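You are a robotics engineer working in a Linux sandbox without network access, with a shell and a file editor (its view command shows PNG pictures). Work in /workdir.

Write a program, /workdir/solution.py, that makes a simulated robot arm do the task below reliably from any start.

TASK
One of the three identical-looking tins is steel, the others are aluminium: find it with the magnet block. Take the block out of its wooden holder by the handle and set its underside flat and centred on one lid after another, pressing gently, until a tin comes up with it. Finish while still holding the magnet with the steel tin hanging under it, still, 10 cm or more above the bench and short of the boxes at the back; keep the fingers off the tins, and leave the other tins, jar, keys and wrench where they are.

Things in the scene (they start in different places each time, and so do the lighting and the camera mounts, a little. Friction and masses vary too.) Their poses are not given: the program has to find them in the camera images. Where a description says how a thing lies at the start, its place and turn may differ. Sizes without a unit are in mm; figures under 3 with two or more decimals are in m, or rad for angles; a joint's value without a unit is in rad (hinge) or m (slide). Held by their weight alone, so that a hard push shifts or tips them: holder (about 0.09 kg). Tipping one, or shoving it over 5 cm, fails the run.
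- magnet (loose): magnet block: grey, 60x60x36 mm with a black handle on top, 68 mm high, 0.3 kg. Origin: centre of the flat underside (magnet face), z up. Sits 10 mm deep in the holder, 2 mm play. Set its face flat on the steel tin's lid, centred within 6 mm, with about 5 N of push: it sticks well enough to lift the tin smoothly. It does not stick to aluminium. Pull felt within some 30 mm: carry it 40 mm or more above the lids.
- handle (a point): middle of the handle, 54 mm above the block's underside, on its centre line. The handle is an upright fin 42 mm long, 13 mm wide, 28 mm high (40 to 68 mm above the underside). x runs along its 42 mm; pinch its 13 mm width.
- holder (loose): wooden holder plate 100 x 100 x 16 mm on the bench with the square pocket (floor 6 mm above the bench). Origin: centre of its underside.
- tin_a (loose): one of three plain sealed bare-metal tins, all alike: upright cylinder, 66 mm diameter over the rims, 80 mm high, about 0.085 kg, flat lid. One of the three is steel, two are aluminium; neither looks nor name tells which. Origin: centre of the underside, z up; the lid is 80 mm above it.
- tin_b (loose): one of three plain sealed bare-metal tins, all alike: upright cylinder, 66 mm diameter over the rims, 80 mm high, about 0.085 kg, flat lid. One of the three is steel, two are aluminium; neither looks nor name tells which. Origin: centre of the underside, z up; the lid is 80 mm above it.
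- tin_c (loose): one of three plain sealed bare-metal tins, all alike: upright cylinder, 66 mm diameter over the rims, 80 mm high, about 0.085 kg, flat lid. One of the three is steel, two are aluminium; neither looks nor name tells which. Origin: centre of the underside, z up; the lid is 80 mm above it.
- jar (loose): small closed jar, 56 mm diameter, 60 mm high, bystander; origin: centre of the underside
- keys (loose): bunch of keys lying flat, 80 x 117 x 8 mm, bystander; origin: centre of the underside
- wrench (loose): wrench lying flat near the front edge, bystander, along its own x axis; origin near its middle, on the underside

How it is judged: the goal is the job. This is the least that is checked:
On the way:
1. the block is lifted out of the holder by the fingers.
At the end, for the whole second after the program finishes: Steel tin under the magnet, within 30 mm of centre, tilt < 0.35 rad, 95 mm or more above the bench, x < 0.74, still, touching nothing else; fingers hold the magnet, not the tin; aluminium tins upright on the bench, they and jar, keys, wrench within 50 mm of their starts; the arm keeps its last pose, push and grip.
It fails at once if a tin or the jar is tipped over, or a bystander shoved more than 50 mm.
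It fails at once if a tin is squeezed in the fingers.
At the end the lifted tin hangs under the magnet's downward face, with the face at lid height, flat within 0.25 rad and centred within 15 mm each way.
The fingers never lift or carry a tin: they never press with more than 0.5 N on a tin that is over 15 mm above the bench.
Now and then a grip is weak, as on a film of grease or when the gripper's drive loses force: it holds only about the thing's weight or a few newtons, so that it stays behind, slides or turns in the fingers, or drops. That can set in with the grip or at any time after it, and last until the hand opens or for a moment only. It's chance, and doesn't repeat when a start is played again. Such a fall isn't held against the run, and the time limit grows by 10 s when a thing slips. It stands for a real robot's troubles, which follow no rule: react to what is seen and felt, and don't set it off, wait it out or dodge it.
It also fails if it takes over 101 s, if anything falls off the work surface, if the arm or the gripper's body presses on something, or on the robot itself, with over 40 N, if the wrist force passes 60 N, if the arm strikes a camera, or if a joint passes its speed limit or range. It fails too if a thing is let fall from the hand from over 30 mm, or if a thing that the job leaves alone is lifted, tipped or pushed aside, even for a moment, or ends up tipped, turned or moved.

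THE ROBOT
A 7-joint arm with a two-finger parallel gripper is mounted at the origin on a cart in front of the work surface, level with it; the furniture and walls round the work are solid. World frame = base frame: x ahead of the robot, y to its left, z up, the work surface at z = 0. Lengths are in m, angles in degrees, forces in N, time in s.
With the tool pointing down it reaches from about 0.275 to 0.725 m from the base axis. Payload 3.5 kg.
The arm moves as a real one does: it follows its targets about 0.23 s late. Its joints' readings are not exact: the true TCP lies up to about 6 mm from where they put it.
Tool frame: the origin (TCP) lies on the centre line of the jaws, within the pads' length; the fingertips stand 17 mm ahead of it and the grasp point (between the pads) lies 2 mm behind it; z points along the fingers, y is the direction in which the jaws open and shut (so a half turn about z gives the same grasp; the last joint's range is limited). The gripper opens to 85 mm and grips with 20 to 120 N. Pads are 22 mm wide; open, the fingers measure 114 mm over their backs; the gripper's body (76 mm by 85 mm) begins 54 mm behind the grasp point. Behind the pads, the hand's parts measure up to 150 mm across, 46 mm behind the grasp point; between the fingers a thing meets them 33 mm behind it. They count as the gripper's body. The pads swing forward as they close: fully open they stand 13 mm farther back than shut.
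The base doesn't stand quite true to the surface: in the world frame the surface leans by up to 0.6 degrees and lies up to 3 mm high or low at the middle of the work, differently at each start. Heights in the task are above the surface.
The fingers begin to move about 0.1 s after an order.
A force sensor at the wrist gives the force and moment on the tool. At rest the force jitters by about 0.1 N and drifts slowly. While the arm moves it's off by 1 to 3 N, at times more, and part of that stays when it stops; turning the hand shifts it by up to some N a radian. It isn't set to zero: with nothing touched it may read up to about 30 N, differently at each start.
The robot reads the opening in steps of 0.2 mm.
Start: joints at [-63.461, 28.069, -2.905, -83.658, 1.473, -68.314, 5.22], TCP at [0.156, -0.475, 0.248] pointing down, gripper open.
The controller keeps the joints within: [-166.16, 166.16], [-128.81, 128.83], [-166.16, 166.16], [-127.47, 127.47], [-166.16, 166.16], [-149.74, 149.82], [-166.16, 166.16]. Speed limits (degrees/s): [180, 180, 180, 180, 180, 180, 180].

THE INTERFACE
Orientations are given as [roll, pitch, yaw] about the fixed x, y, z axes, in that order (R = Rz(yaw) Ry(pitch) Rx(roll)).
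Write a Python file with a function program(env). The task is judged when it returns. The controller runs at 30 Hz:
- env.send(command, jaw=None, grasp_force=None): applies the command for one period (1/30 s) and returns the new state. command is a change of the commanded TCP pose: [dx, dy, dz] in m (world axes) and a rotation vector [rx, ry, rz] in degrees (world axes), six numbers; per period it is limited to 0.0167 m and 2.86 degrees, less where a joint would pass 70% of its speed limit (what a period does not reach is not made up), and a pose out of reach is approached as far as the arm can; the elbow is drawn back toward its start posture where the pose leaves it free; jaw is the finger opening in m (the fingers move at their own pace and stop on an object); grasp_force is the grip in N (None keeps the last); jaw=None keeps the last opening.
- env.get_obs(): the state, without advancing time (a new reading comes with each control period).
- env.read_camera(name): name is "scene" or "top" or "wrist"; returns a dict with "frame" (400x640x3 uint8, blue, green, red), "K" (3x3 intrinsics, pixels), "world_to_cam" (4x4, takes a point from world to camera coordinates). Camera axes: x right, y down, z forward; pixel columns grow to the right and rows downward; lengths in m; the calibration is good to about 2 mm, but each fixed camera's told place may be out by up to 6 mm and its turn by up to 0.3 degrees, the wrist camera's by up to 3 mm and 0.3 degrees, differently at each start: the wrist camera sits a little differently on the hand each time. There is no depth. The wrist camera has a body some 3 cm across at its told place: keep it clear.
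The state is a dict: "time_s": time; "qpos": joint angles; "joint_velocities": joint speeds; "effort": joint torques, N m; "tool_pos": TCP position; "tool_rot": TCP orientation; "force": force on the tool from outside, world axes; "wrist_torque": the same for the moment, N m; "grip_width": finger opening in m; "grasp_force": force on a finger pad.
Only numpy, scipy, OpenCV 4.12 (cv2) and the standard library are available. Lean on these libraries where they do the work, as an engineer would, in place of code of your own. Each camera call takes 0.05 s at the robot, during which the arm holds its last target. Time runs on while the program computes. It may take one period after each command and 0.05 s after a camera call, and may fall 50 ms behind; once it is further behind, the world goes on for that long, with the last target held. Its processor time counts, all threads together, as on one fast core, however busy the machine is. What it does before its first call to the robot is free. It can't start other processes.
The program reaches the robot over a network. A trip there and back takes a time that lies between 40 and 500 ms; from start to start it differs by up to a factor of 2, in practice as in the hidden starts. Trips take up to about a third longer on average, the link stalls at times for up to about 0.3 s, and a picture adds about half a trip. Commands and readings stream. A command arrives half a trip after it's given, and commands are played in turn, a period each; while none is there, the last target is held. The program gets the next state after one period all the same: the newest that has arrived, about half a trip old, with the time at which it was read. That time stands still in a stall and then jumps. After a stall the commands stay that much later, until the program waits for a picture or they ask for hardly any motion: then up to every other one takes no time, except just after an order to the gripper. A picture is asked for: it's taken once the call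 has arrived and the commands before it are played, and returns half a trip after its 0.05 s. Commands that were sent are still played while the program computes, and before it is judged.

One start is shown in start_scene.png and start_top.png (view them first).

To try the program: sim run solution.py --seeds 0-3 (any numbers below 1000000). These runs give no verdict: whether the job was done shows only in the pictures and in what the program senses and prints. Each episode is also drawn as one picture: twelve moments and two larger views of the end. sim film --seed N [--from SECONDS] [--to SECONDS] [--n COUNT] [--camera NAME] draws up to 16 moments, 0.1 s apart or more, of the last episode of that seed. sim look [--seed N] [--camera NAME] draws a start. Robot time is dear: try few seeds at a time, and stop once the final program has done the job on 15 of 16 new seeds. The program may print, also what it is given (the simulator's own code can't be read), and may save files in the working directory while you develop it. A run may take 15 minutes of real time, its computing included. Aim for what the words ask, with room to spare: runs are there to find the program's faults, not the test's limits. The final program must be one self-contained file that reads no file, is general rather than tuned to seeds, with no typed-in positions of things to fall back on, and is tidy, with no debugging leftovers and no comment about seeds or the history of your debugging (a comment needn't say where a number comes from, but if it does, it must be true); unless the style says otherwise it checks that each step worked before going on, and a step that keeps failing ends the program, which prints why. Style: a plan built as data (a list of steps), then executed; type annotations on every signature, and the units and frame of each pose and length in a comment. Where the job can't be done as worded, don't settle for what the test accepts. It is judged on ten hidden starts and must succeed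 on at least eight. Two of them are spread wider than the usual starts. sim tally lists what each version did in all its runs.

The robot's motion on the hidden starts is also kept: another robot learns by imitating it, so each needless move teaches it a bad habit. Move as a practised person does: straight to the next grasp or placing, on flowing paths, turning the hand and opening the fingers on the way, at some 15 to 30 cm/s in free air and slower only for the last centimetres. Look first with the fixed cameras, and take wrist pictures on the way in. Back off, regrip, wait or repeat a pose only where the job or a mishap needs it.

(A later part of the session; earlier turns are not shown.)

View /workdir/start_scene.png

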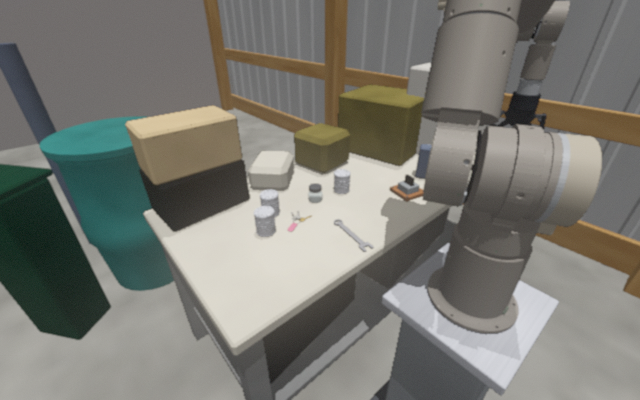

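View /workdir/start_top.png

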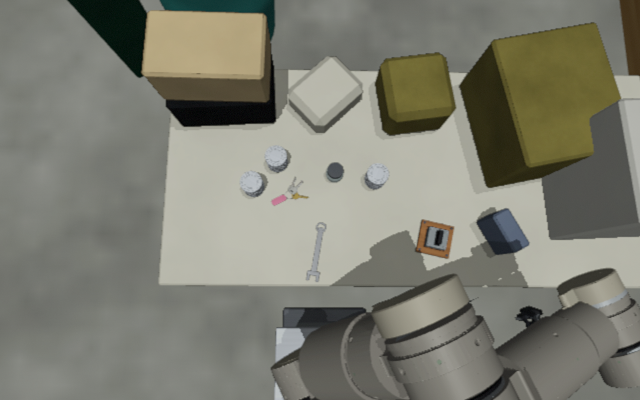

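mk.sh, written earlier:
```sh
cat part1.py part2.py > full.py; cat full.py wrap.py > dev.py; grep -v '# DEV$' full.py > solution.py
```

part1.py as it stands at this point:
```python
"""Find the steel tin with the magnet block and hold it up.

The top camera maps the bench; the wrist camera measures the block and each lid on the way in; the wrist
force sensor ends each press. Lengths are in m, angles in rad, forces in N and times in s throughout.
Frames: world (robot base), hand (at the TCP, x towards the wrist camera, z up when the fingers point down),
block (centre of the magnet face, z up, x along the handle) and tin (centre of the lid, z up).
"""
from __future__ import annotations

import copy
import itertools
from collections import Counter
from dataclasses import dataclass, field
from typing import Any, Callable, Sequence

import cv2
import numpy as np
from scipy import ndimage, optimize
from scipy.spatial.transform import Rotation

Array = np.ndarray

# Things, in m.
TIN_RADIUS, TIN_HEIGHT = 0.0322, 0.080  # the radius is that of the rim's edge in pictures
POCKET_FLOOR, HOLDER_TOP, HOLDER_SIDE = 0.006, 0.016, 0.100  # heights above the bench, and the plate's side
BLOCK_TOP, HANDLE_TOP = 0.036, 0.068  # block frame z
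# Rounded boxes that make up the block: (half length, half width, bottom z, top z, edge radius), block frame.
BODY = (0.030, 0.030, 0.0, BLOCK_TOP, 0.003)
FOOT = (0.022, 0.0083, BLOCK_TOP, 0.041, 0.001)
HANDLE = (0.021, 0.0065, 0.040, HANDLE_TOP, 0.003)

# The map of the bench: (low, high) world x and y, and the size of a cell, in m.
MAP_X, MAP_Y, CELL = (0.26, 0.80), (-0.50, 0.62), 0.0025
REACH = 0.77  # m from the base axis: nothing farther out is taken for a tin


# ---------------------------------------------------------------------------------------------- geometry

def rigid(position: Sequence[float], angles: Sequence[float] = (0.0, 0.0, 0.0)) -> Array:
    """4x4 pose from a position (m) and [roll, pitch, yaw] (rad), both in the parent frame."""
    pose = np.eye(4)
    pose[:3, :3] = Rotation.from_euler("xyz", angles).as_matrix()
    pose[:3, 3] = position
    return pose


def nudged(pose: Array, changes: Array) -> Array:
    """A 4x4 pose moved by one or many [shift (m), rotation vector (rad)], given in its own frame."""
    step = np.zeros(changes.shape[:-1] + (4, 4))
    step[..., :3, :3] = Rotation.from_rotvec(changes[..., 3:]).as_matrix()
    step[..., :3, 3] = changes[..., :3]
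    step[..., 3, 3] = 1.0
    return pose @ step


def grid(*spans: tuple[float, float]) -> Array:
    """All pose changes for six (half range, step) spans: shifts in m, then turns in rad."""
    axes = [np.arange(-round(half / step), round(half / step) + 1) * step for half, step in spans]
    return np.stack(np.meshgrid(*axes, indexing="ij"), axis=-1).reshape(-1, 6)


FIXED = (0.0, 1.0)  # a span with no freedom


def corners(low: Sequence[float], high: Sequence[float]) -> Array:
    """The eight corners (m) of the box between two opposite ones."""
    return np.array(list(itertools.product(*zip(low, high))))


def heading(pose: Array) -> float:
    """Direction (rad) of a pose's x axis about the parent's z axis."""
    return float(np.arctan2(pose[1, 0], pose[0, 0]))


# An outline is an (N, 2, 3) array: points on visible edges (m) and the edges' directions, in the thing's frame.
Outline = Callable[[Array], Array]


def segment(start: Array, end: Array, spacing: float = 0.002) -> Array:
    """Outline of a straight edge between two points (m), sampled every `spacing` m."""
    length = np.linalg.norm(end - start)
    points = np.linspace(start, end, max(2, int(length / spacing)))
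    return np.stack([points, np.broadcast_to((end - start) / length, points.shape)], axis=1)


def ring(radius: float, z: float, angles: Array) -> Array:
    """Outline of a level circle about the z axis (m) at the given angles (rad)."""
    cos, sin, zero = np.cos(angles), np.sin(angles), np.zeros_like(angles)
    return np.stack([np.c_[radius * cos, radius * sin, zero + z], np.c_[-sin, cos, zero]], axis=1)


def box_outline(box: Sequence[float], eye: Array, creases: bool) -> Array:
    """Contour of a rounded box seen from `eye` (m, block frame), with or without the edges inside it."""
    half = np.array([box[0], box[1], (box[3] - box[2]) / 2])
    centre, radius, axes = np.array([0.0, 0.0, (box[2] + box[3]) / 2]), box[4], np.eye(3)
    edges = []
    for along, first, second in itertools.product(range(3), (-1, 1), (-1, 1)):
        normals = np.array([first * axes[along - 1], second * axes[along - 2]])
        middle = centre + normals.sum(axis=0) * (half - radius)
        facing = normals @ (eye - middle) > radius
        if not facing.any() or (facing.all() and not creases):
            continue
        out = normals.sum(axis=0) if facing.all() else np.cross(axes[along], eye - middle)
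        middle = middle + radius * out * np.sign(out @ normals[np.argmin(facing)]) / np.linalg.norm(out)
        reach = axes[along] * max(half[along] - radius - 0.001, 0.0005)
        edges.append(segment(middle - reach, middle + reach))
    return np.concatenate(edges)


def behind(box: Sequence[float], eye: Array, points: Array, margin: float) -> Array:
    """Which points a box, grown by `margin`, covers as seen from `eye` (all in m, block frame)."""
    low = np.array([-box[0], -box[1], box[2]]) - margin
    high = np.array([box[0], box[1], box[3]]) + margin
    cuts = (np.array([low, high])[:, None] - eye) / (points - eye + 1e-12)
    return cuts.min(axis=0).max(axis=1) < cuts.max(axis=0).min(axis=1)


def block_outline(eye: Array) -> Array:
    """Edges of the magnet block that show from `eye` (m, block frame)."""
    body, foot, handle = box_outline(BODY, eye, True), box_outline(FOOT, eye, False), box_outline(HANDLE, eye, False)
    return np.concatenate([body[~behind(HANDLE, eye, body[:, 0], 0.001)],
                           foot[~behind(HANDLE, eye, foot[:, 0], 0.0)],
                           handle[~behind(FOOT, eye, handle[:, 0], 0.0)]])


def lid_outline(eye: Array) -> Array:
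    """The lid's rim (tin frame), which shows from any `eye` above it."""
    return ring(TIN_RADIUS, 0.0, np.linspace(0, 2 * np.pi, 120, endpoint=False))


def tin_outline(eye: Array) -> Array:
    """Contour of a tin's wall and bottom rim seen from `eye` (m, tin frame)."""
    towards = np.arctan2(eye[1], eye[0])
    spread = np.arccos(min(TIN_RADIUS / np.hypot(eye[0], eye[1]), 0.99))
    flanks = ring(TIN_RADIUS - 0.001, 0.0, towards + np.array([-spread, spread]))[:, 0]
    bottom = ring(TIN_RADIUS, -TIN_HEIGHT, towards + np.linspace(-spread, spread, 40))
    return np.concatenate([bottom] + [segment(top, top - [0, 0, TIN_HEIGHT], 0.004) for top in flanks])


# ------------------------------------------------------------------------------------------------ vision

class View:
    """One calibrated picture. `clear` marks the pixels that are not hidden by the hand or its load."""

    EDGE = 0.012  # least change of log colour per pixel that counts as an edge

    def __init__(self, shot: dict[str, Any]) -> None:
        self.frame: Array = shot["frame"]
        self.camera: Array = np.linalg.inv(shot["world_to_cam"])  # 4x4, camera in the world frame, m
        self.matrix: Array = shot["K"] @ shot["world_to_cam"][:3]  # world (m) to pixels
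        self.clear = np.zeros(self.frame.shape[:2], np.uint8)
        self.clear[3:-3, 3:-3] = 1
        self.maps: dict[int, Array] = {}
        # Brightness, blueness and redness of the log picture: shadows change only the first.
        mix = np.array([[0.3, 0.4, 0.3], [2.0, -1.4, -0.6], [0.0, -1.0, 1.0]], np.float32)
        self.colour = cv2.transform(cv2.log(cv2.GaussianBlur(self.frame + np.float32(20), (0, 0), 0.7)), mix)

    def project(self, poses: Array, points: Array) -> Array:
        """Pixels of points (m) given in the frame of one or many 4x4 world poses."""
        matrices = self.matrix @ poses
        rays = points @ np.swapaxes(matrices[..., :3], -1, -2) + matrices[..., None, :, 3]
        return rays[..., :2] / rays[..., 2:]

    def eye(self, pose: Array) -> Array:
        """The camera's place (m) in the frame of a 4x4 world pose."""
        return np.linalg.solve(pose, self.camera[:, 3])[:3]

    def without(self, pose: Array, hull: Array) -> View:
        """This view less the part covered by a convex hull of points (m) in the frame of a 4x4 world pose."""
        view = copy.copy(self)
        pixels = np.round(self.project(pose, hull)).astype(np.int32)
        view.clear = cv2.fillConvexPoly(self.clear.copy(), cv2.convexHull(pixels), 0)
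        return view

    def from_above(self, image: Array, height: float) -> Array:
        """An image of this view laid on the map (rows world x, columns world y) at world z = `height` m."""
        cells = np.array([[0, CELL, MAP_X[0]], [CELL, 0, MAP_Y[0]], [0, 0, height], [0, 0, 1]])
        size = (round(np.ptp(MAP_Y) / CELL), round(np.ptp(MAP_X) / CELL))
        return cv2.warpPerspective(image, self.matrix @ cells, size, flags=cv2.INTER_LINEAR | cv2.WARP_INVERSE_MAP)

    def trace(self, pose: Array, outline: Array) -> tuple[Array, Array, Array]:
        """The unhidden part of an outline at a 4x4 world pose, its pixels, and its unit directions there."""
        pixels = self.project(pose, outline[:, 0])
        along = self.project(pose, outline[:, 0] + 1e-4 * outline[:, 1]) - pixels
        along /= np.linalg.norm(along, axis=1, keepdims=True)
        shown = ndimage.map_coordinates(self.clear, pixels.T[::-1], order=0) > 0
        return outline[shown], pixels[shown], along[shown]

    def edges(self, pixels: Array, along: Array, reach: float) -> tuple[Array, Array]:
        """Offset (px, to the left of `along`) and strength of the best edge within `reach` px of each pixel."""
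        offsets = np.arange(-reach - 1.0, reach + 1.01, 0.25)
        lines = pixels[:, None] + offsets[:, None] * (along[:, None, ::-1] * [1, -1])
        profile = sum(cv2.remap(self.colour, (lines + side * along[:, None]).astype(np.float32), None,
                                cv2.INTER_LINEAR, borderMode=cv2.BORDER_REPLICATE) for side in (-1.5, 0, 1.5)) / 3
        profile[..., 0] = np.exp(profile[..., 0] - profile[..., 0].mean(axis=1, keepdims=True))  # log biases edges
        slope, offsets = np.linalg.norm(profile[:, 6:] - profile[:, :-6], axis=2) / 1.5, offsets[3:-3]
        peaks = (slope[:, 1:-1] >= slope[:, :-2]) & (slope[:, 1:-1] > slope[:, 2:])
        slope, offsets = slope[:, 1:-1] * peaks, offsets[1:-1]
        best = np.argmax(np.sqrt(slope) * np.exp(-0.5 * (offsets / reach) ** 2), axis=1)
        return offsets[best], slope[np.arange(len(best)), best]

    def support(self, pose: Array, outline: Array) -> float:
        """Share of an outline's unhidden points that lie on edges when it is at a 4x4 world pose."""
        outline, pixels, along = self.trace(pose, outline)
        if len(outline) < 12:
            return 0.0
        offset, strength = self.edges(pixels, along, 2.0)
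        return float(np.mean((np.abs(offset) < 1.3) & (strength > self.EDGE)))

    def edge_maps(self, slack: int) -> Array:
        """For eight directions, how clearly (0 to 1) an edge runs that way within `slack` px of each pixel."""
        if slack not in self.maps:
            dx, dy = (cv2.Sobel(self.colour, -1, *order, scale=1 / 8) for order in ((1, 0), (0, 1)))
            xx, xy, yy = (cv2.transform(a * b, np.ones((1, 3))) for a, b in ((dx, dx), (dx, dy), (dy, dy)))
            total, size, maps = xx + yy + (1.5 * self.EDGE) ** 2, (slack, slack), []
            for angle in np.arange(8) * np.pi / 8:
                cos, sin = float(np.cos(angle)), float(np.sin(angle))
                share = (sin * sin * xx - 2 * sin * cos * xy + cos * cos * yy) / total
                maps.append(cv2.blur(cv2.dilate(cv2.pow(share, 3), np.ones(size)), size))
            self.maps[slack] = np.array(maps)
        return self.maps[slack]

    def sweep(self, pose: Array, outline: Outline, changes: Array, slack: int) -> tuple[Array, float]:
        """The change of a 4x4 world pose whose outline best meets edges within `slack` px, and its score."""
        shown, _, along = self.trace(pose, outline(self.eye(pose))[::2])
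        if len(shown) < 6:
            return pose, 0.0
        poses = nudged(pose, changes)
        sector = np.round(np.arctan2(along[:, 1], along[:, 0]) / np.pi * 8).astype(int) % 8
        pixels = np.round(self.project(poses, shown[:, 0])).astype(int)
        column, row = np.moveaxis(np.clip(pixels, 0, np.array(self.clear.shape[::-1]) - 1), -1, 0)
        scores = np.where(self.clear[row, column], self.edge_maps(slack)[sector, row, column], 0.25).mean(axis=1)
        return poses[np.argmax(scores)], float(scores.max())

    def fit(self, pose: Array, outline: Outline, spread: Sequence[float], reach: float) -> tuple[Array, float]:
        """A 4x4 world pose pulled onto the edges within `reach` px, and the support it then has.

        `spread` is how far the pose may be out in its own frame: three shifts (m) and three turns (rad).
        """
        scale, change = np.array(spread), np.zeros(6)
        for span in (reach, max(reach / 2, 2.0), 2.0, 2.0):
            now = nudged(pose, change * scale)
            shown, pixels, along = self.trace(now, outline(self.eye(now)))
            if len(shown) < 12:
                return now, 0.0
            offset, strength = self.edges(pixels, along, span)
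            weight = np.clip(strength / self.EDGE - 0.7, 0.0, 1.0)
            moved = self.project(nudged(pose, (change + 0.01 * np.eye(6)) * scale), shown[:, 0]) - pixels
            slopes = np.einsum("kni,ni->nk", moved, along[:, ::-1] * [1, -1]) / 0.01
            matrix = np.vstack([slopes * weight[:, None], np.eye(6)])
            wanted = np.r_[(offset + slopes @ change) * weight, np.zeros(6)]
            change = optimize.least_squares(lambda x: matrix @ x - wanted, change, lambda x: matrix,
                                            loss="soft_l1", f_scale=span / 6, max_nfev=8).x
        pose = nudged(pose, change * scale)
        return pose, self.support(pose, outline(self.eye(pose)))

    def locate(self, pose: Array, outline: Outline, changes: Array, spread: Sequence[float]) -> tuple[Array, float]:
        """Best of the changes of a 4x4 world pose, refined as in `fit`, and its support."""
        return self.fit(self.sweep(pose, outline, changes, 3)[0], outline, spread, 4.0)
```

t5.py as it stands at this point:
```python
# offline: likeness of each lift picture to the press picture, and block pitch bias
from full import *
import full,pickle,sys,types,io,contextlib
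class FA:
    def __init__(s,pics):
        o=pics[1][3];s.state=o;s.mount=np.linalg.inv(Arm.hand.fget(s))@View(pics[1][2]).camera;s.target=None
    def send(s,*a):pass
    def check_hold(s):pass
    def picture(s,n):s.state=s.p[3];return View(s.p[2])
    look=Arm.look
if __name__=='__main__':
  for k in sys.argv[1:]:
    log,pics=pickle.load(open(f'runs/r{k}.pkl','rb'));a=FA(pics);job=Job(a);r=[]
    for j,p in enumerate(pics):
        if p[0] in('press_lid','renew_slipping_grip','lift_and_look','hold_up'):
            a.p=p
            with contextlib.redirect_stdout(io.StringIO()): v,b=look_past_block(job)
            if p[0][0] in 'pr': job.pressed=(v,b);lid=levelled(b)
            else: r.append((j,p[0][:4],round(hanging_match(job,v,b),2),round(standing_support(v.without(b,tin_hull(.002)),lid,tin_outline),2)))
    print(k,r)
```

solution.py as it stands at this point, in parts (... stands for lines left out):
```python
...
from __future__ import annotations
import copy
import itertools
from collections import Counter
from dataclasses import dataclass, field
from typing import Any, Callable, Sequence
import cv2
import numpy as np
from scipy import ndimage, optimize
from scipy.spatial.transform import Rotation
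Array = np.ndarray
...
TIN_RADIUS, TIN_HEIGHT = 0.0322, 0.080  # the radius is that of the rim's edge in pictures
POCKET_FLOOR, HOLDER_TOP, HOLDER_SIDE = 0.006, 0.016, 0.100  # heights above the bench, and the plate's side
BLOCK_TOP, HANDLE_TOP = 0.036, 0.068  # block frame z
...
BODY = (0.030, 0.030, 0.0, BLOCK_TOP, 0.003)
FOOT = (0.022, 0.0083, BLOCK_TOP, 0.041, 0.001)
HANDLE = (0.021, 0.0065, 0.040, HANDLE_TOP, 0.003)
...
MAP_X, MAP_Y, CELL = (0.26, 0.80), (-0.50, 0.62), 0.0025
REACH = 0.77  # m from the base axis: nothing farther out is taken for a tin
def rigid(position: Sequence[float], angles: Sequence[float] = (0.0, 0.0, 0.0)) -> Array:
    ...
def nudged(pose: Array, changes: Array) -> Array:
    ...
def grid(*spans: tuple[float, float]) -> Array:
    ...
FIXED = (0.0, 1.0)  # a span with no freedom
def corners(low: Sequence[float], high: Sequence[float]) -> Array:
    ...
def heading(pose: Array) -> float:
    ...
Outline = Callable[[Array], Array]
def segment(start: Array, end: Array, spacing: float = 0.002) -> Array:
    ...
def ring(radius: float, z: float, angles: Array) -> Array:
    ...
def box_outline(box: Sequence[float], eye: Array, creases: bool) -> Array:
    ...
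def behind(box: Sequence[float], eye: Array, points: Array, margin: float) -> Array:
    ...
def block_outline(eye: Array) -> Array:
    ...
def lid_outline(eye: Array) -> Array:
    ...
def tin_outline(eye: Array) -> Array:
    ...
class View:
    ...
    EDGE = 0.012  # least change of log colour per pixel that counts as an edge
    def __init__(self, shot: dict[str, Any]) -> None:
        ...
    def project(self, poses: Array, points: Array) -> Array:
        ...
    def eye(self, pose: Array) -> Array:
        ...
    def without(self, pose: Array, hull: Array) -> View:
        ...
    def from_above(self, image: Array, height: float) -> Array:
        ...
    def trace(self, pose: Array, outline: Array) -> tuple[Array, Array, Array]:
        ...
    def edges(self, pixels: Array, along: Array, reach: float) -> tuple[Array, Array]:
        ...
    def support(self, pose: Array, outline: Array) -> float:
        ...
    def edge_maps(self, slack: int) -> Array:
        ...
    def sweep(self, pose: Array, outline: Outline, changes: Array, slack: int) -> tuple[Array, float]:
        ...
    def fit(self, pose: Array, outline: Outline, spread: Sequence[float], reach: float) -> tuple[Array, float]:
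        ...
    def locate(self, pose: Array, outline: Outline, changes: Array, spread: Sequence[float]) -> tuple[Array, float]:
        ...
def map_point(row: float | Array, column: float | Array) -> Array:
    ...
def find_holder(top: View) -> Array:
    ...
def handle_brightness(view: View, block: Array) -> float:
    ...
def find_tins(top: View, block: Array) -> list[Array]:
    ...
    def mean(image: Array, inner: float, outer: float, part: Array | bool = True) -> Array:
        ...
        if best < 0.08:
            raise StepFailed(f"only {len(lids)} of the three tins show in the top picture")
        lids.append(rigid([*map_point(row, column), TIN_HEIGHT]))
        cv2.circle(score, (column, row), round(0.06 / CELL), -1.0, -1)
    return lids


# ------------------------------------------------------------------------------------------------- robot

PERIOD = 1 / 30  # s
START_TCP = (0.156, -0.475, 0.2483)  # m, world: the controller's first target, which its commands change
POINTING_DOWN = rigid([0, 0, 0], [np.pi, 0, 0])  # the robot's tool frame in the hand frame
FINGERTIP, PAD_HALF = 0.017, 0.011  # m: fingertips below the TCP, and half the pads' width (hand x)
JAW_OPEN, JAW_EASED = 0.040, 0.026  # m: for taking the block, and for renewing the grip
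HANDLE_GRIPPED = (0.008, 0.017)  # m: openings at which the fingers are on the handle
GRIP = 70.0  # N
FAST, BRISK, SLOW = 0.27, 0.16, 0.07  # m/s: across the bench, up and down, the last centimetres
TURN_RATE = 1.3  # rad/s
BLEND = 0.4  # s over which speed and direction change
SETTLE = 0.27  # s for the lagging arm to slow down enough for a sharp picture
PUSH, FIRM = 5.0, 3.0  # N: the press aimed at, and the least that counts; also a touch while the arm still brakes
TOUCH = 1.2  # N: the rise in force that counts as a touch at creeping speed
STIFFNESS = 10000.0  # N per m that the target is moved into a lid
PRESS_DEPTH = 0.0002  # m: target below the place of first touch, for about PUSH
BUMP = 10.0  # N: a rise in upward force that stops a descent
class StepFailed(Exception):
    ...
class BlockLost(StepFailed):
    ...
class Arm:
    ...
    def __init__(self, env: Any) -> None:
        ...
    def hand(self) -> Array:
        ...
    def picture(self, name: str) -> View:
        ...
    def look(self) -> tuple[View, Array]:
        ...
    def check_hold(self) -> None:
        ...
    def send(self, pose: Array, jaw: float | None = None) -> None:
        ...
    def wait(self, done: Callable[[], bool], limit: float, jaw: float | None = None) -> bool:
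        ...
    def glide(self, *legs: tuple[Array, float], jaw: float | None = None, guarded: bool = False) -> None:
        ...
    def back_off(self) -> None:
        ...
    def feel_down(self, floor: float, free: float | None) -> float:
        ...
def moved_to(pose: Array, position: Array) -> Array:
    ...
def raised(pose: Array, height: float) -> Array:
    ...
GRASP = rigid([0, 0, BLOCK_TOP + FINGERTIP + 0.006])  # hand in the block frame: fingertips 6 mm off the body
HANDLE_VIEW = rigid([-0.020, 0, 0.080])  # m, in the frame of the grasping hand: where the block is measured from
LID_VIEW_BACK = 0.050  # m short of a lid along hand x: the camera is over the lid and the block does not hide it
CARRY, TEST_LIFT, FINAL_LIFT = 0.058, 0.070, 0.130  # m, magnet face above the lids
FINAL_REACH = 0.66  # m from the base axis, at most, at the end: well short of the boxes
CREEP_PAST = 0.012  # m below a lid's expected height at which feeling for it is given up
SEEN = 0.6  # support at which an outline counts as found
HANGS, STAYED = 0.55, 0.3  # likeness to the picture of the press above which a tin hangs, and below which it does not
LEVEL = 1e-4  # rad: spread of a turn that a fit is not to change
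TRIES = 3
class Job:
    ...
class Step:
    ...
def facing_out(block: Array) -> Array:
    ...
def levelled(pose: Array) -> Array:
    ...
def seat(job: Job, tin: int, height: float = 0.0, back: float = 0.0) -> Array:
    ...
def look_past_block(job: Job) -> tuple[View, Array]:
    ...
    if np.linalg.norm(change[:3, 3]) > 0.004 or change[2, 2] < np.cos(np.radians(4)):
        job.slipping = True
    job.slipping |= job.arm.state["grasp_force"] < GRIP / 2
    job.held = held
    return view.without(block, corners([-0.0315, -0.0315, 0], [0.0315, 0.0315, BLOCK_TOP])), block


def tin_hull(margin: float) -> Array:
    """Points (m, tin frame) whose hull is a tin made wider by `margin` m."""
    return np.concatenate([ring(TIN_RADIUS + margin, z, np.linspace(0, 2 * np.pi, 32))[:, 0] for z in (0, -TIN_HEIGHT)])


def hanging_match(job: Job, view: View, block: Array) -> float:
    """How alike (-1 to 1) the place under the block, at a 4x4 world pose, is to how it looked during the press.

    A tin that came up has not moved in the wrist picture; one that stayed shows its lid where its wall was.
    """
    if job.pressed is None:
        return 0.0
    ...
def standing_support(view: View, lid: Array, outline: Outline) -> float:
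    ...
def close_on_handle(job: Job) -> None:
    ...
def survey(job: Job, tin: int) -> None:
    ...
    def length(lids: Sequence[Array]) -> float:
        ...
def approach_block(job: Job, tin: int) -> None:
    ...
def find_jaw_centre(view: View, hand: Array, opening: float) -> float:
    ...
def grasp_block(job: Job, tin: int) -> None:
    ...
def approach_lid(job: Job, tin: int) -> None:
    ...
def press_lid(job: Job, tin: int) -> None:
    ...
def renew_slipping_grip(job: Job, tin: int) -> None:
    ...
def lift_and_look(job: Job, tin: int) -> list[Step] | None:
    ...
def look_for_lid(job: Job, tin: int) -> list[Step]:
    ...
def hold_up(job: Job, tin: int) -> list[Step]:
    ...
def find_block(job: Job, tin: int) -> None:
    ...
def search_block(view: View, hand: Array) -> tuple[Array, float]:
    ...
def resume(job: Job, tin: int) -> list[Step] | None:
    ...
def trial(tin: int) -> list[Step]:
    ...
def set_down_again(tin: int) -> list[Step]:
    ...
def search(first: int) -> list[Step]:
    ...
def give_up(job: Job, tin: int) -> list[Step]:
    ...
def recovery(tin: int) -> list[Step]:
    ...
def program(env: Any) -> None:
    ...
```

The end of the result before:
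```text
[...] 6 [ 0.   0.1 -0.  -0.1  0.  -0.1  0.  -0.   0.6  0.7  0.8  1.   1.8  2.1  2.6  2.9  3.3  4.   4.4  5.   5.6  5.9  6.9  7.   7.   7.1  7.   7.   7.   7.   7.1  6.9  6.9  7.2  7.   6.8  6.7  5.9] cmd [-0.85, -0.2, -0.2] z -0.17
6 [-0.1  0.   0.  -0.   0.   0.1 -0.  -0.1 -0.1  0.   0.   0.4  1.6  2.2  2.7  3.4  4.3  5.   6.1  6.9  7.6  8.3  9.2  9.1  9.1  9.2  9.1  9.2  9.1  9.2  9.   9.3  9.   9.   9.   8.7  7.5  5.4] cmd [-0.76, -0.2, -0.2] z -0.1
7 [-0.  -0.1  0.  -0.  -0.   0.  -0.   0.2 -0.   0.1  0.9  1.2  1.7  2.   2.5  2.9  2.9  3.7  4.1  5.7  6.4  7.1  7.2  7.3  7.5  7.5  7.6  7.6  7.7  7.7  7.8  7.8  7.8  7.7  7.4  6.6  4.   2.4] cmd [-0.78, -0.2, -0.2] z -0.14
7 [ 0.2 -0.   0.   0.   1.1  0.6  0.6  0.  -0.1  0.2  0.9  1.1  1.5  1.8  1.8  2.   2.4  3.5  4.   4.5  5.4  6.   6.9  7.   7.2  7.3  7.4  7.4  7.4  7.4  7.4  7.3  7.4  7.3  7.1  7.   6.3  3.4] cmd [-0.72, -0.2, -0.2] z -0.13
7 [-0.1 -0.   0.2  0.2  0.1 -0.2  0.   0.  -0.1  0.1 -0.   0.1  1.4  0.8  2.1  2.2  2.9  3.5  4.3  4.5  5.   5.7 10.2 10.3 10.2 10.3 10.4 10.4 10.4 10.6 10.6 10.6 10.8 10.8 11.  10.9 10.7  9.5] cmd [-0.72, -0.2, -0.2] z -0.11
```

```bash
cd /workdir; python3 - <<'E'
s=open('part2.py').read()
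s=s[:s.index('# ------------------------------------------------------------------------------------------------- robot')]
s+='''def find_lid(view: View, guess: Array) -> tuple[Array, float]:
    """4x4 world pose and support of a lid in a wrist picture, near the 4x4 world pose `guess`."""
    changes = grid((0.028, 0.001), (0.028, 0.001), (0.004, 0.004), FIXED, FIXED, FIXED)
    return view.locate(guess, lid_outline, changes, [0.01, 0.01, 0.01, LEVEL, LEVEL, LEVEL])


def find_jaw_centre(view: View, hand: Array, opening: float) -> float:
    """Hand y (m) midway between the dark pads, `opening` m apart, in a wrist picture: the camera's mounting error."""
    places = np.arange(-0.005, 0.005, 0.0001)
    found = []
    for side in (-1, 1):
        points = np.array([[x, side * opening / 2 + y, 0.002 - FINGERTIP] for y in places for x in (-0.006, 0, 0.006)])
        light = ndimage.map_coordinates(view.colour[..., 0], view.project(hand, points).T[::-1], order=1)
        found.append(places[np.argmin(side * np.gradient(light.reshape(-1, 3).mean(axis=1)))])
    return float(np.mean(found)) if abs(found[0] - found[1]) < 0.003 else 0.0


def find_held_block(view: View, hand: Array, held: Array) -> tuple[Array, float]:
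    """4x4 world pose and support of the block in the hand (4x4 world pose), last at `held` in the hand frame."""
    spread = [0.01, 0.01, 0.01, 0.01, 0.1, 0.02]
    near = grid((0.004, 0.001), (0.004, 0.001), (0.004, 0.004), FIXED, FIXED, FIXED)
    found = [view.locate(hand @ held, block_outline, near, spread)]
    if found[0][1] < 0.85:  # it may have slid or turned between the pads
        far = grid((0.016, 0.001), (0.003, 0.001), (0.016, 0.004), FIXED, FIXED, FIXED)
        for pitch in np.linspace(-0.6, 0.6, 9):
            start = hand @ rigid([0, 0, -0.008], [0, pitch, 0]) @ np.linalg.inv(GRASP)
            found.append(view.locate(start, block_outline, far, spread))
    return max(found, key=lambda result: result[1])


def find_loose_block(view: View, hand: Array) -> tuple[Array, float]:
    """4x4 world pose and support of a block standing on the bench or a lid below the hand (4x4 world pose)."""
    middle = (hand @ [0.04, 0, 0, 1])[:2]
    wide = grid((0.14, 0.004), (0.14, 0.004), FIXED, FIXED, FIXED, FIXED)
    rough = [view.sweep(rigid([*middle, z], [0, 0, yaw]), block_outline, wide, 7)
             for z in (POCKET_FLOOR, TIN_HEIGHT) for yaw in np.arange(18) * np.pi / 18]
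    near = grid((0.006, 0.001), (0.006, 0.001), (0.012, 0.006), FIXED, FIXED, (0.06, 0.06))
    found = [view.locate(pose, block_outline, near, [0.01, 0.01, 0.02, 0.15, 0.15, 0.1])
             for pose, _ in sorted(rough, key=lambda result: -result[1])[:6]]
    return max(found, key=lambda result: result[1])


def likeness(before: View, seated: Array, view: View, block: Array) -> float:
    """How alike (-1 to 1) the place just under the block is in two wrist pictures, given its 4x4 world pose in each.

    A tin that came up has not moved in the picture; one that stayed shows its lid where its wall was. Only the
    top rim and upper wall are compared, because the bottom rim looks much like a lid's rim farther off.
    """
    mask = before.clear - before.without(seated, tin_hull(0.0) * [1, 1, 0.55]).clear
    rows, columns = np.nonzero(cv2.erode(mask, np.ones((3, 3))))
    if len(rows) < 100:
        return 0.0
    rim = np.array([[TIN_RADIUS, 0, -0.01]])
    shift = (view.project(block, rim) - before.project(seated, rim))[0]
    old, new = (cv2.Sobel(shot.colour[..., 0], -1, 0, 1) for shot in (before, view))
    old = old[rows, columns]
    scores = []
    for dx, dy in itertools.product((-1, 0, 1), np.linspace(-1.5, 1.5, 7)):
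        moved = ndimage.map_coordinates(new, [rows + shift[1] + dy, columns + shift[0] + dx], order=1)
        scores.append(2 * old @ moved / (old @ old + moved @ moved))
    return float(max(scores))


def base_on_bench(view: View, lid: Array, block: Array) -> float:
    """How clearly (0 to 1) a tin's bottom rim shows on the bench, beyond where a tin under the block would be.

    `lid` and `block` are 4x4 world poses: where the lid stood, and where the block is now.
    """
    shifts = grid((0.002, 0.0005), (0.002, 0.0005), FIXED, FIXED, FIXED, FIXED)
    return view.without(levelled(block), tin_hull(0.003)).sweep(lid, tin_outline, shifts, 3)[1]


# ------------------------------------------------------------------------------------------------- robot

class Arm:
    """The robot, moved by 4x4 world poses of the hand frame."""

    def __init__(self, env: Any) -> None:
        self.env = env
        self.state: dict[str, Any] = env.get_obs()
        self.target = rigid(START_TCP, [0, 0, heading(self.hand)])  # 4x4 world pose last commanded
        self.holding = False
        asked = self.state["time_s"]
        self.top = self.picture("top")
        self.mount = np.linalg.inv(self.hand) @ self.picture("wrist").camera  # 4x4 wrist camera in the hand frame
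        self.trip = max((self.state["time_s"] - asked) / 2 - 0.05, 0.06) / 1.5  # s, to the robot and back

    @property
    def hand(self) -> Array:
        """4x4 world pose of the hand in the newest reading."""
        return rigid(self.state["tool_pos"], np.radians(self.state["tool_rot"])) @ POINTING_DOWN

    @property
    def lift(self) -> float:
        """Upward force (N) on the hand in the newest reading, with the sensor's offset."""
        return float(self.state["force"][2])

    def picture(self, name: str) -> View:
        """A new picture from the named camera."""
        view = View(self.env.read_camera(name))
        self.state = self.env.get_obs()
        return view

    def look(self) -> tuple[View, Array]:
        """A sharp wrist picture less the fingers, and the hand's 4x4 world pose when it was taken."""
        for _ in range(round(SETTLE / PERIOD)):
            self.send(self.target)
        view = self.picture("wrist")
        self.check_hold()
        hand = view.camera @ np.linalg.inv(self.mount)
        inner = self.state["grip_width"] / 2 - 0.003
        for side in (-1, 1):
            tip, root = [-PAD_HALF, side * inner, -FINGERTIP - 0.002], [PAD_HALF + 0.003, side * (inner + 0.02), 0.03]
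            view = view.without(hand, corners(tip, root))
        return view.without(hand, corners([-0.04, -0.09, 0.018], [0.015, 0.09, 0.05])), hand

    def check_hold(self) -> None:
        """Raises BlockLost if the fingers have shut on nothing while they should hold the block."""
        if self.holding and self.state["grip_width"] < HANDLE_GRIPPED[0]:
            self.holding = False
            raise BlockLost("the block left the fingers")

    def send(self, pose: Array, jaw: float | None = None) -> None:
        """Commands a 4x4 world pose of the hand, and a finger opening (m), for one period."""
        turn = Rotation.from_matrix(pose[:3, :3] @ self.target[:3, :3].T).as_rotvec(degrees=True)
        self.state = self.env.send(np.r_[pose[:3, 3] - self.target[:3, 3], turn], jaw=jaw, grasp_force=GRIP)
        self.target = pose
        self.check_hold()

    def wait(self, done: Callable[[], bool], limit: float, jaw: float | None = None) -> bool:
        """Holds the pose until `done`, for at most `limit` s more than a trip; tells whether it came about."""
        for _ in range(round((limit + self.trip) / PERIOD)):
            self.send(self.target, jaw)
            if done():
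                return True
        return False

    def release(self, jaw: float) -> None:
        """Opens the fingers to `jaw` m and waits until they are off the handle."""
        self.holding = False
        if not self.wait(lambda: self.state["grip_width"] > HANDLE_GRIPPED[1], 1.5, jaw):
            raise StepFailed("the fingers did not open")

    def glide(self, *legs: tuple[Array, float], jaw: float | None = None, guarded: bool = False) -> bool:
        """One flowing move past (4x4 world pose, speed in m/s) waypoints to the last one.

        A guarded move backs off if the hand comes down on something; the result tells whether it arrived.
        """
        poses = [self.target] + [pose for pose, _ in legs]
        points = np.array([np.r_[pose[:3, 3], Rotation.from_matrix(pose[:3, :3]).as_euler("xyz")] for pose in poses])
        outward = np.arctan2(points[:, 1], points[:, 0])
        points[:, 5] = outward + wrapped(points[:, 5] - outward)  # never turn through the last joint's stop
        spans = [max(np.linalg.norm(step[:3]) / speed, np.linalg.norm(step[3:]) / TURN_RATE, 1e-3)
                 for step, (_, speed) in zip(np.diff(points, axis=0), legs)]
        times = np.r_[0.0, np.cumsum(spans)]
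        ticks = np.arange(PERIOD - BLEND / 2, times[-1] + BLEND / 2, PERIOD)
        window = np.hanning(round(BLEND / PERIOD) + 1)
        path = np.array([np.interp(ticks, times, column) for column in points.T]).T
        path = ndimage.convolve1d(path, window / window.sum(), axis=0, mode="nearest")
        path[-1] = points[-1]
        free = self.lift
        for point in path:
            self.send(rigid(point[:3], point[3:]), jaw)
            if guarded and self.lift - free > BUMP:
                self.back_off()
                return False
        return True

    def back_off(self) -> None:
        """Takes the target straight back to just above where the hand last was."""
        goal = self.hand[:3, 3] + [0, 0, 0.006]
        count = int(np.linalg.norm(goal - self.target[:3, 3]) / 0.01) + 1
        for point in np.linspace(self.target[:3, 3], goal, count + 1)[1:]:
            self.send(moved_to(self.target, point))

    def feel_down(self, floor: float, free: float | None) -> float:
        """Creeps down, to world z = `floor` m at most, until the hand presses on something.

        Returns the upward force (N) that the sensor reads in free air; `free` is that force if already known.
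        """
        # After the touch the force goes on rising for a trip and the arm's lag: this speed makes that about PUSH.
        speed = float(np.clip((PUSH - TOUCH) / STIFFNESS / (self.trip + 0.15), 0.0008, 0.002))
        forces, heights = [self.lift], [self.hand[2, 3]]
        while self.target[2, 3] > floor:
            self.send(raised(self.target, -speed * PERIOD))
            forces.append(self.lift)
            heights.append(self.hand[2, 3])
            braking = len(heights) < 4 or np.ptp(heights[-8:]) > 0.0012  # the sensor is less true then
            if free is not None and self.lift - free > FIRM:
                break
            if free is None and self.lift - np.median(forces[-24:]) > (FIRM if braking else TOUCH):
                self.send(raised(self.target, heights[-1] - PRESS_DEPTH - self.target[2, 3]))
                break
        return float(np.median(forces[-24:])) if free is None else free


# ------------------------------------------------------------------------------------------------- steps

@dataclass
class Job:
    """What is known of the scene. Poses are 4x4, in m."""
    arm: Arm
    block: Array = field(default_factory=lambda: np.eye(4))  # world frame, while the block is not held
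    held: Array = field(default_factory=lambda: np.linalg.inv(GRASP))  # the block in the hand frame
    gripped: Array | None = None  # the same, as first measured after the fingers closed
    slipping: bool = False  # the grip has been seen or felt to be weak since the fingers closed
    jaw_centre: float = 0.0  # m, hand y: where the wrist camera sees the middle of the jaws
    lids: list[Array] = field(default_factory=list)  # world frame, in the order of trying
    yaw: float = 0.0  # rad, world: the hand's heading over the tins
    levels: list[Array] = field(default_factory=list)  # world x, y, z of points at lid height and z's spread, m
    pressed: tuple[View, Array] | None = None  # wrist picture and the block's world pose during the last press


@dataclass(frozen=True)
class Step:
    """An action and the tin (index into Job.lids) that it is about. It may return a plan that replaces the rest."""
    action: Callable[[Job, int], list[Step] | None]
    tin: int = 0


def lid_height(job: Job, lid: Array) -> tuple[float, float]:
    """Expected world z (m) of a lid at a 4x4 world pose, and its spread (m), from a plane through job.levels."""
    levels = np.array(job.levels)
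    offsets = levels[:, :2] - lid[:2, 3]
    spreads = np.hypot(levels[:, 3], 0.002 * np.linalg.norm(offsets, axis=1))  # the arm's error varies with place
    rows = np.c_[np.ones(len(levels)), offsets] / spreads[:, None]
    covariance = np.linalg.inv(rows.T @ rows + np.diag([0, LEAN ** -2, LEAN ** -2]))
    return float(covariance[0] @ rows.T @ (levels[:, 2] / spreads)), float(np.sqrt(covariance[0, 0]))


def seat(job: Job, tin: int, height: float = 0.0, back: float = 0.0) -> Array:
    """4x4 world pose of the hand with the magnet face level, `height` m over a lid and `back` m short of it."""
    face = rigid(job.lids[tin][:3, 3], [0, 0, job.yaw]) @ rigid([-back, 0, height])
    return face @ np.linalg.inv(levelled(job.held))


def grasp_pose(job: Job) -> Array:
    """4x4 world pose of the hand round the handle of the standing block."""
    return job.block @ GRASP @ rigid([0, -job.jaw_centre, 0])


def look_past_block(job: Job) -> tuple[View, Array]:
    """Measures the block in the hand and notes any slip; returns the picture less the block, and its world pose."""
    view, hand = job.arm.look()
    block, support = find_held_block(view, hand, job.held)
    if support < SEEN:
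        raise StepFailed("the block cannot be made out in the hand")
    held = np.linalg.inv(hand) @ block
    earlier, shift, tilt = (job.held, 0.004, 0.09) if job.gripped is None else (job.gripped, 0.002, 0.045)  # m, rad
    change = np.linalg.inv(earlier) @ held
    moved = np.linalg.norm(change[:3, 3]) > shift or change[2, 2] < np.cos(tilt)
    job.slipping |= bool(moved or job.arm.state["grasp_force"] < GRIP / 2)
    job.held, job.gripped = held, held if job.gripped is None else job.gripped
    if job.slipping or support < .9: print("held", np.round(held[:3, 3] * 1000, 1), np.round(Rotation.from_matrix(held[:3, :3]).as_euler("xyz", degrees=True), 1), round(support, 2), job.slipping, job.arm.state["grasp_force"])  # DEV
    return view.without(block, corners([-0.0315, -0.0315, 0], [0.0315, 0.0315, BLOCK_TOP])), block


def close_on_handle(job: Job) -> None:
    """Shuts the fingers where they are and checks that they hold the handle firmly, regripping if not."""
    arm = job.arm
    for _ in range(TRIES):
        firm = arm.wait(lambda: arm.state["grasp_force"] > 0.8 * GRIP, 1.0, jaw=0.0)
        if not HANDLE_GRIPPED[0] < arm.state["grip_width"] < HANDLE_GRIPPED[1]:
            raise BlockLost("the fingers missed the handle")
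        if firm:
            arm.holding, job.slipping, job.gripped = True, False, None
            job.held = np.linalg.inv(grasp_pose(job)) @ job.block
            return
        print("The grip did not build up: gripping again.")
        arm.release(JAW_EASED)
    raise BlockLost("the grip stays weak")


def survey(job: Job, tin: int) -> None:
    """Maps the holder and the tins, and puts the tins in the order that makes the shortest search."""
    job.block = facing(find_holder(job.arm.top), 0.0)

    def length(lids: Sequence[Array]) -> float:
        """Length (m) of the way from the holder over these lids, each leg weighted by how likely it is needed."""
        legs = np.diff([pose[:2, 3] for pose in (job.block, *lids)], axis=0)
        return float(np.linalg.norm(legs, axis=1) @ [1, 2 / 3, 1 / 3])

    job.lids = list(min(itertools.permutations(find_tins(job.arm.top, job.block)), key=length))
    ahead = np.mean(job.lids, axis=0)[:2, 3] - job.block[:2, 3]
    # The wrist camera leads the way, and keeps off the side of the hand that faces the boxes.
    job.yaw = float(np.clip(np.arctan2(ahead[1], ahead[0]), np.radians(65), np.radians(100)))
    print("block", job.block[:3, 3].round(3), "lids", *[lid[:2, 3].round(3) for lid in job.lids], "trip", round(job.arm.trip, 2))  # DEV


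def approach_block(job: Job, tin: int) -> None:
    """Moves over the block, setting the fingers on the way, and measures it with the wrist camera."""
    job.arm.glide((job.block @ GRASP @ HANDLE_VIEW, FAST), jaw=JAW_OPEN)
    view, hand = job.arm.look()
    in_holder = not job.levels
    tilt = 0.002 if in_holder else 0.05  # rad
    changes = grid((0.027, 0.0015), (0.027, 0.0015), (0.008, 0.008), FIXED, FIXED, (0.08, 0.08))
    block, support = view.locate(job.block, block_outline, changes, [0.01, 0.01, 0.01, tilt, tilt, 0.1])
    print("block", np.round(block[:3, 3] * 1000, 1), np.round(Rotation.from_matrix(block[:3, :3]).as_euler("xyz", degrees=True), 1), round(support, 2))  # DEV
    if support < SEEN:
        raise BlockLost("the block is not where it was expected")
    job.block = levelled(block)
    if in_holder:
        job.levels.append(np.r_[block[:2, 3], block[2, 3] + TIN_HEIGHT - POCKET_FLOOR, 0.001])
        job.jaw_centre = find_jaw_centre(view, hand, job.arm.state["grip_width"])


def grasp_block(job: Job, tin: int) -> None:
    """Lowers the fingers round the handle and grips it."""
    grasp = grasp_pose(job)
    legs = [(grasp @ rigid([0, 0, 0.045]), BRISK), (grasp @ rigid([0, 0, 0.015]), BRISK), (grasp, SLOW)]
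    if not job.arm.glide(*legs, guarded=True):
        raise BlockLost("the fingers came down on something")
    close_on_handle(job)


def approach_lid(job: Job, tin: int) -> None:
    """Carries the block, clear of all lids, to just short of a tin and measures the lid from there."""
    job.lids[tin][2, 3] = lid_height(job, job.lids[tin])[0]
    arm, goal = job.arm, seat(job, tin, CARRY, LID_VIEW_BACK)
    rise = goal[2, 3] - arm.target[2, 3]
    climb = []
    if rise > 0.03:  # straight out of the pocket, then turning on the way up
        turn = rigid([0, 0, 0], [0, 0, np.clip(heading(goal) - heading(arm.target), -0.5, 0.5)])
        climb = [(raised(arm.target, 0.025), 1.4 * SLOW), (raised(arm.target, rise - 0.004) @ turn, FAST)]
    arm.glide(*climb, (goal, FAST))
    lid, support = find_lid(look_past_block(job)[0], job.lids[tin])
    print("lid", np.round(lid[:3, 3] * 1000, 1), round(support, 2))  # DEV
    if support < SEEN:
        raise StepFailed("the lid cannot be made out")
    job.lids[tin][:2, 3] = lid[:2, 3]  # its size in the picture tells its height less well than job.levels do


def press_lid(job: Job, tin: int) -> None:
    """Sets the magnet face on the lid, presses with about PUSH, and takes a picture of it seated."""
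    arm, seated = job.arm, seat(job, tin)
    height = arm.target[2, 3] - seated[2, 3]
    doubt = 0.0008 + 1.7 * lid_height(job, job.lids[tin])[1]  # m by which the lid may be higher than expected
    legs = [(seat(job, tin, over), BRISK) for over in (max(height - 0.02, PULL_CLEAR), 0.02) if over < height]
    arm.glide(*legs, (seat(job, tin, doubt), SLOW), guarded=True)
    floor, free = seated[2, 3] - CREEP_PAST, None
    while arm.target[2, 3] > floor:
        free = arm.feel_down(floor, free)
        view, block = look_past_block(job)
        print("contact", round((block[2, 3] - job.lids[tin][2, 3]) * 1000, 2), "doubt", round(doubt * 1000, 1), "push", round(arm.lift - free, 1), round(arm.state["time_s"], 1))  # DEV
        if arm.lift - free > FIRM:
            job.lids[tin][2, 3], job.pressed = block[2, 3], (view, block)
            job.levels.append(np.r_[block[:3, 3], 0.002 if job.slipping else 0.0004])
            return
    raise StepFailed("no lid was felt under the magnet")


def renew_weak_grip(job: Job, tin: int) -> None:
    """If the block has been slipping, grips afresh at the middle of the handle while the lid bears it."""
    if not job.slipping:
        return
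    print("The grip is weak: renewing it while the lid bears the block.")
    block = job.arm.hand @ job.held
    job.block = rigid(block[:3, 3], [0, 0, heading(block)])
    job.arm.release(JAW_EASED)
    job.arm.glide((grasp_pose(job), SLOW))
    close_on_handle(job)
    job.pressed = look_past_block(job)


def lift_and_look(job: Job, tin: int) -> list[Step] | None:
    """Lifts the block straight up; only a tin plainly seen to stay behind lets the search go on."""
    start = job.arm.target
    job.arm.glide((raised(start, 0.006), SLOW), (raised(start, TEST_LIFT), BRISK))
    view, block = look_past_block(job)
    if job.slipping:
        return set_down_again(tin)
    alike, base = likeness(*job.pressed, view, block), base_on_bench(view, job.lids[tin], block)
    print("alike", round(alike, 2), "base", round(base, 2))  # DEV
    if alike > HANGS:
        return [Step(hold_up, tin)]
    if alike < STAYED and base > BASE_SEEN:
        print(f"Tin {tin + 1} stayed on the bench.")
        return None
    return [Step(look_for_lid, tin)]


def look_for_lid(job: Job, tin: int) -> list[Step]:
    """Settles a doubtful lift: rises clear of all tins and draws back until the tin's place is in full view."""
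    rise = max(seat(job, tin, FINAL_LIFT - 0.02)[2, 3] - job.arm.target[2, 3], 0.0)
    job.arm.glide((raised(job.arm.target, rise), BRISK), (seat(job, tin, FINAL_LIFT, LID_VIEW_BACK), BRISK))
    view, block = look_past_block(job)
    print("lid standing", find_lid(view.without(block, tin_hull(0.004)), job.lids[tin])[1])  # DEV
    if find_lid(view.without(block, tin_hull(0.004)), job.lids[tin])[1] > SEEN:
        print(f"Tin {tin + 1} stayed on the bench.")
        return search(tin + 1)
    shifts = grid((0.015, 0.001), (0.015, 0.001), FIXED, FIXED, FIXED, FIXED)
    if view.locate(levelled(block), tin_outline, shifts, [0.005, 0.005, 0.001, LEVEL, LEVEL, LEVEL])[1] < SEEN:
        raise StepFailed("the tin is seen neither on the bench nor under the magnet")
    job.pressed = view, block
    return [Step(hold_up, tin)]


def hold_up(job: Job, tin: int) -> list[Step]:
    """Raises the tin to its final height and checks that it hangs there in a steady grip."""
    arm = job.arm
    rise = seat(job, tin, FINAL_LIFT)[2, 3] - arm.target[2, 3]
    top = raised(arm.target, rise)
    inward = min(1.0, FINAL_REACH / np.hypot(*top[:2, 3]))
    arm.glide((raised(arm.target, max(rise - 0.02, 0.0)), BRISK), (moved_to(top, top[:3, 3] * [inward, inward, 1]), BRISK))
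    view, block = look_past_block(job)
    if job.slipping:
        return set_down_again(tin)
    lid, support = view.locate(levelled(block), tin_outline, grid((0.012, 0.001), (0.012, 0.001), FIXED, FIXED, FIXED, FIXED), [0.005, 0.005, 0.001, LEVEL, LEVEL, LEVEL])  # DEV
    print("final alike", round(likeness(*job.pressed, view, block), 2), "support", round(support, 2), "off", ((np.linalg.inv(levelled(block)) @ lid)[:2, 3] * 1000).round(1), "at", block[:3, 3].round(3))  # DEV
    if likeness(*job.pressed, view, block) < STAYED:
        return [Step(look_for_lid, tin)]
    arm.wait(lambda: np.abs(arm.state["joint_velocities"]).max() < 0.5, 0.6)
    print(f"Tin {tin + 1} is the steel one; it hangs under the magnet.")
    return []


def find_block(job: Job, tin: int) -> None:
    """Opens the fingers, looks down from where the block was lost, and finds it on the bench or on a lid."""
    arm = job.arm
    above = rigid([*job.block[:2, 3], SEARCH_HEIGHT], [0, 0, heading(arm.target)]) @ rigid([-0.03, 0, 0])
    rise = SEARCH_HEIGHT - 0.03 - arm.target[2, 3]
    if rise > 0 and arm.state["grip_width"] > HANDLE_GRIPPED[0]:
        arm.release(JAW_OPEN)
    arm.glide((raised(arm.target, max(rise, 0.0)), BRISK), (above, BRISK), jaw=JAW_OPEN)
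    block, support = find_loose_block(*arm.look())
    print("found", np.round(block[:3, 3] * 1000, 1), np.round(Rotation.from_matrix(block[:3, :3]).as_euler("xyz", degrees=True), 1), round(support, 2))  # DEV
    if support < 0.75:
        raise StepFailed("the block is not standing anywhere under the hand")
    job.block = facing(levelled(block), heading(arm.target))


def test_tin_beneath(job: Job, tin: int) -> list[Step] | None:
    """A block that was taken up again from a lid may have the steel tin on it, so that tin is tested first."""
    if job.block[2, 3] < TIN_HEIGHT / 2:
        return None
    distances = [np.linalg.norm(lid[:2, 3] - job.block[:2, 3]) for lid in job.lids]
    under = int(np.argmin(distances))
    if distances[under] > 0.005:
        return [Step(look_for_lid, under)]
    job.pressed = look_past_block(job)
    return [Step(lift_and_look, under)] + search(tin + (under == tin))


def search_again(job: Job, tin: int) -> list[Step]:
    """Goes round once more when no tin came up."""
    print("None of the tins came up with the magnet.")
    return search(tin)


# -------------------------------------------------------------------------------------------------- plan

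def trial(tin: int) -> list[Step]:
    """The steps that test one tin."""
    return [Step(action, tin) for action in (approach_lid, press_lid, renew_weak_grip, lift_and_look)]


def search(first: int) -> list[Step]:
    """The steps that test the three tins in turn, starting with index `first`."""
    return [step for tin in range(first, first + 3) for step in trial(tin % 3)] + [Step(search_again, first % 3)]


def set_down_again(tin: int) -> list[Step]:
    """The steps that put a slipping block back on this tin for a new grip, and then go on."""
    return trial(tin)[1:] + search(tin + 1)


def recovery(tin: int) -> list[Step]:
    """The steps that take up a lost block and go on with the search at this tin."""
    return [Step(action, tin) for action in (find_block, approach_block, grasp_block, test_tin_beneath)] + search(tin)


def program(env: Any) -> None:
    """Builds the plan and runs it, putting in recovery steps where a check fails."""
    job = Job(Arm(env))
    plan = [Step(survey), Step(approach_block), Step(grasp_block)] + search(0)
    runs: Counter[Step] = Counter()
    trouble = "no tin came up and stayed in a steady grip"
    while plan:
        step, *plan = plan
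        runs[step] += 1
        if runs[step] > TRIES:
            print(f"Stopping after {TRIES} tries of {step.action.__name__}: {trouble}.")
            return
        env.mark(step.action.__name__)  # DEV
        try:
            replacement = step.action(job, step.tin)
            plan = plan if replacement is None else replacement
        except BlockLost as failure:
            trouble = str(failure)
            print(f"{step.action.__name__}: {trouble}; looking for the block.")
            job.block = job.arm.hand
            plan = recovery(step.tin)
        except StepFailed as failure:
            trouble = str(failure)
            print(f"{step.action.__name__}: {trouble}.")
            plan = [step] + plan
'''
open('part2.py','w').write(s)

s=open('part1.py').read()
def rep(a,b):
    global s
    assert a in s,a
    s=s.replace(a,b)
rep('''

# ---------------------------------------------------------------------------------------------- geometry
''','''
# The robot.
PERIOD = 1 / 30  # s
START_TCP = (0.156, -0.475, 0.248)  # m, world: the controller's first target, which the commands change
FINGERTIP, PAD_HALF = 0.017, 0.011  # m, hand frame: fingertips below the TCP, and half the pads' width
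JAW_OPEN, JAW_EASED = 0.040, 0.026  # m: finger openings for taking the block, and for renewing the grip
HANDLE_GRIPPED = (0.008, 0.017)  # m: range of openings at which the fingers are on the handle
GRIP = 70.0  # N
FAST, BRISK, SLOW = 0.27, 0.16, 0.07  # m/s: across the bench, up and down, and for the last centimetres
TURN_RATE = 1.3  # rad/s
BLEND = 0.4  # s over which speed and direction change
SETTLE = 0.27  # s for the lagging arm to slow down enough for a sharp picture

# The press.
PUSH, FIRM, TOUCH = 5.0, 3.0, 0.9  # N: the press aimed at, the least that counts as one, and a first touch
BUMP = 10.0  # N: a rise in upward force that stops a descent
STIFFNESS = 10000.0  # N per m that the target is moved into a lid
PRESS_DEPTH = 0.0001  # m: target below the place of first touch
CREEP_PAST = 0.012  # m below a lid's expected height at which feeling for it is given up
LEAN = 0.006  # rad: spread of the bench's slope

# The way.
PULL_CLEAR, CARRY, TEST_LIFT, FINAL_LIFT = 0.044, 0.058, 0.070, 0.130  # m: the magnet face above the lids
LID_VIEW_BACK = 0.050  # m short of a lid along hand x: the camera is over the lid and the block does not hide it
FINAL_REACH = 0.68  # m from the base axis, at most, at the end: short of the boxes
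SEARCH_HEIGHT = 0.21  # m, world z of the hand when it looks for a lost block
TRIES = 4

# Evidence in pictures, each from 0 to 1.
SEEN = 0.6  # support at which an outline counts as found
HANGS, STAYED = 0.6, 0.45  # likeness to the picture of the press above which a tin hangs, and below which it may not
BASE_SEEN = 0.3  # clearness at which a tin's bottom rim counts as seen on the bench


class StepFailed(Exception):
    """A step's check did not pass."""


class BlockLost(StepFailed):
    """The block is not in the fingers, and has to be looked for."""


# ---------------------------------------------------------------------------------------------- geometry
''')
rep('''FIXED = (0.0, 1.0)  # a span with no freedom
''','''FIXED = (0.0, 1.0)  # a span of `grid` with no freedom
LEVEL = 1e-4  # rad: the spread of a turn that a fit is not to change
POINTING_DOWN = rigid([0, 0, 0], [np.pi, 0, 0])  # the hand frame in the robot's own tool frame
GRASP = rigid([0, 0, BLOCK_TOP + FINGERTIP + 0.006])  # m, the hand in the block frame: fingertips just off the body
HANDLE_VIEW = rigid([-0.020, 0, 0.080])  # m, in the frame of the grasping hand: where the block is measured from
''')
rep('''# An outline is''','''def wrapped(angle: float | Array) -> float | Array:
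    """The same angle (rad) between -pi and pi."""
    return (angle + np.pi) % (2 * np.pi) - np.pi


def moved_to(pose: Array, position: Array) -> Array:
    """A 4x4 world pose with its origin put at a world position (m)."""
    return rigid(position - pose[:3, 3]) @ pose


def raised(pose: Array, height: float) -> Array:
    """A 4x4 world pose moved up by `height` m."""
    return rigid([0, 0, height]) @ pose


def levelled(pose: Array) -> Array:
    """A 4x4 pose less any roll and pitch too small for the wrist camera to tell from level."""
    return rigid(pose[:3, 3], [0, 0, heading(pose)]) if pose[2, 2] > np.cos(np.radians(5)) else pose


def facing(block: Array, yaw: float) -> Array:
    """Of a block's two equivalent 4x4 world poses, the one nearer to world `yaw` (rad) that the last joint allows."""
    outward = np.arctan2(block[1, 3], block[0, 3])
    wanted = outward + np.clip(wrapped(yaw - outward), -0.95, 0.95)
    return block if np.cos(heading(block) - wanted) > 0 else block @ rigid([0, 0, 0], [0, 0, np.pi])


# An outline is''')
rep('''def tin_outline(''','''def tin_hull(margin: float) -> Array:
    """Points (m, tin frame) whose hull is a tin made wider by `margin` m."""
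    around = np.linspace(0, 2 * np.pi, 32)
    return np.concatenate([ring(TIN_RADIUS + margin, z, around)[:, 0] for z in (0.0, -TIN_HEIGHT)])


def tin_outline(''')
open('part1.py','w').write(s)
E
sh mk.sh; sed -i 's/round(hanging_match(job,v,b),2),round(standing_support.*$/round(likeness(*job.pressed,v,b),2),round(base_on_bench(v,lid,b),2)))/; s/lid=levelled(b)/lid=rigid(b[:3,3])/' t5.py; python3 t5.py 1 2 3 4 5 6 7
```

```text
1 [(5, 'lift', 0.98, 0.11), (6, 'hold', 0.98, 0.05)]
2 [(5, 'lift', 0.98, 0.33), (6, 'hold', 0.99, 0.08)]
3 [(6, 'lift', 0.1, 0.86), (7, 'hold', 0.08, 0.81), (11, 'lift', 0.72, 0.18), (12, 'hold', 0.72, 0.1)]
4 [(5, 'lift', 0.98, 0.08), (6, 'hold', 0.98, 0.07)]
5 [(5, 'lift', 0.15, 0.86), (8, 'lift', 0.97, 0.29), (9, 'hold', 0.97, 0.13)]
6 [(5, 'lift', 0.45, 0.58), (9, 'lift', 0.95, 0.17), (10, 'hold', 0.95, 0.09)]
7 [(5, 'lift', -0.01, 0.89), (8, 'lift', 0.04, 0.89), (11, 'lift', 0.98, 0.25), (12, 'hold', 0.98, 0.11)]
```

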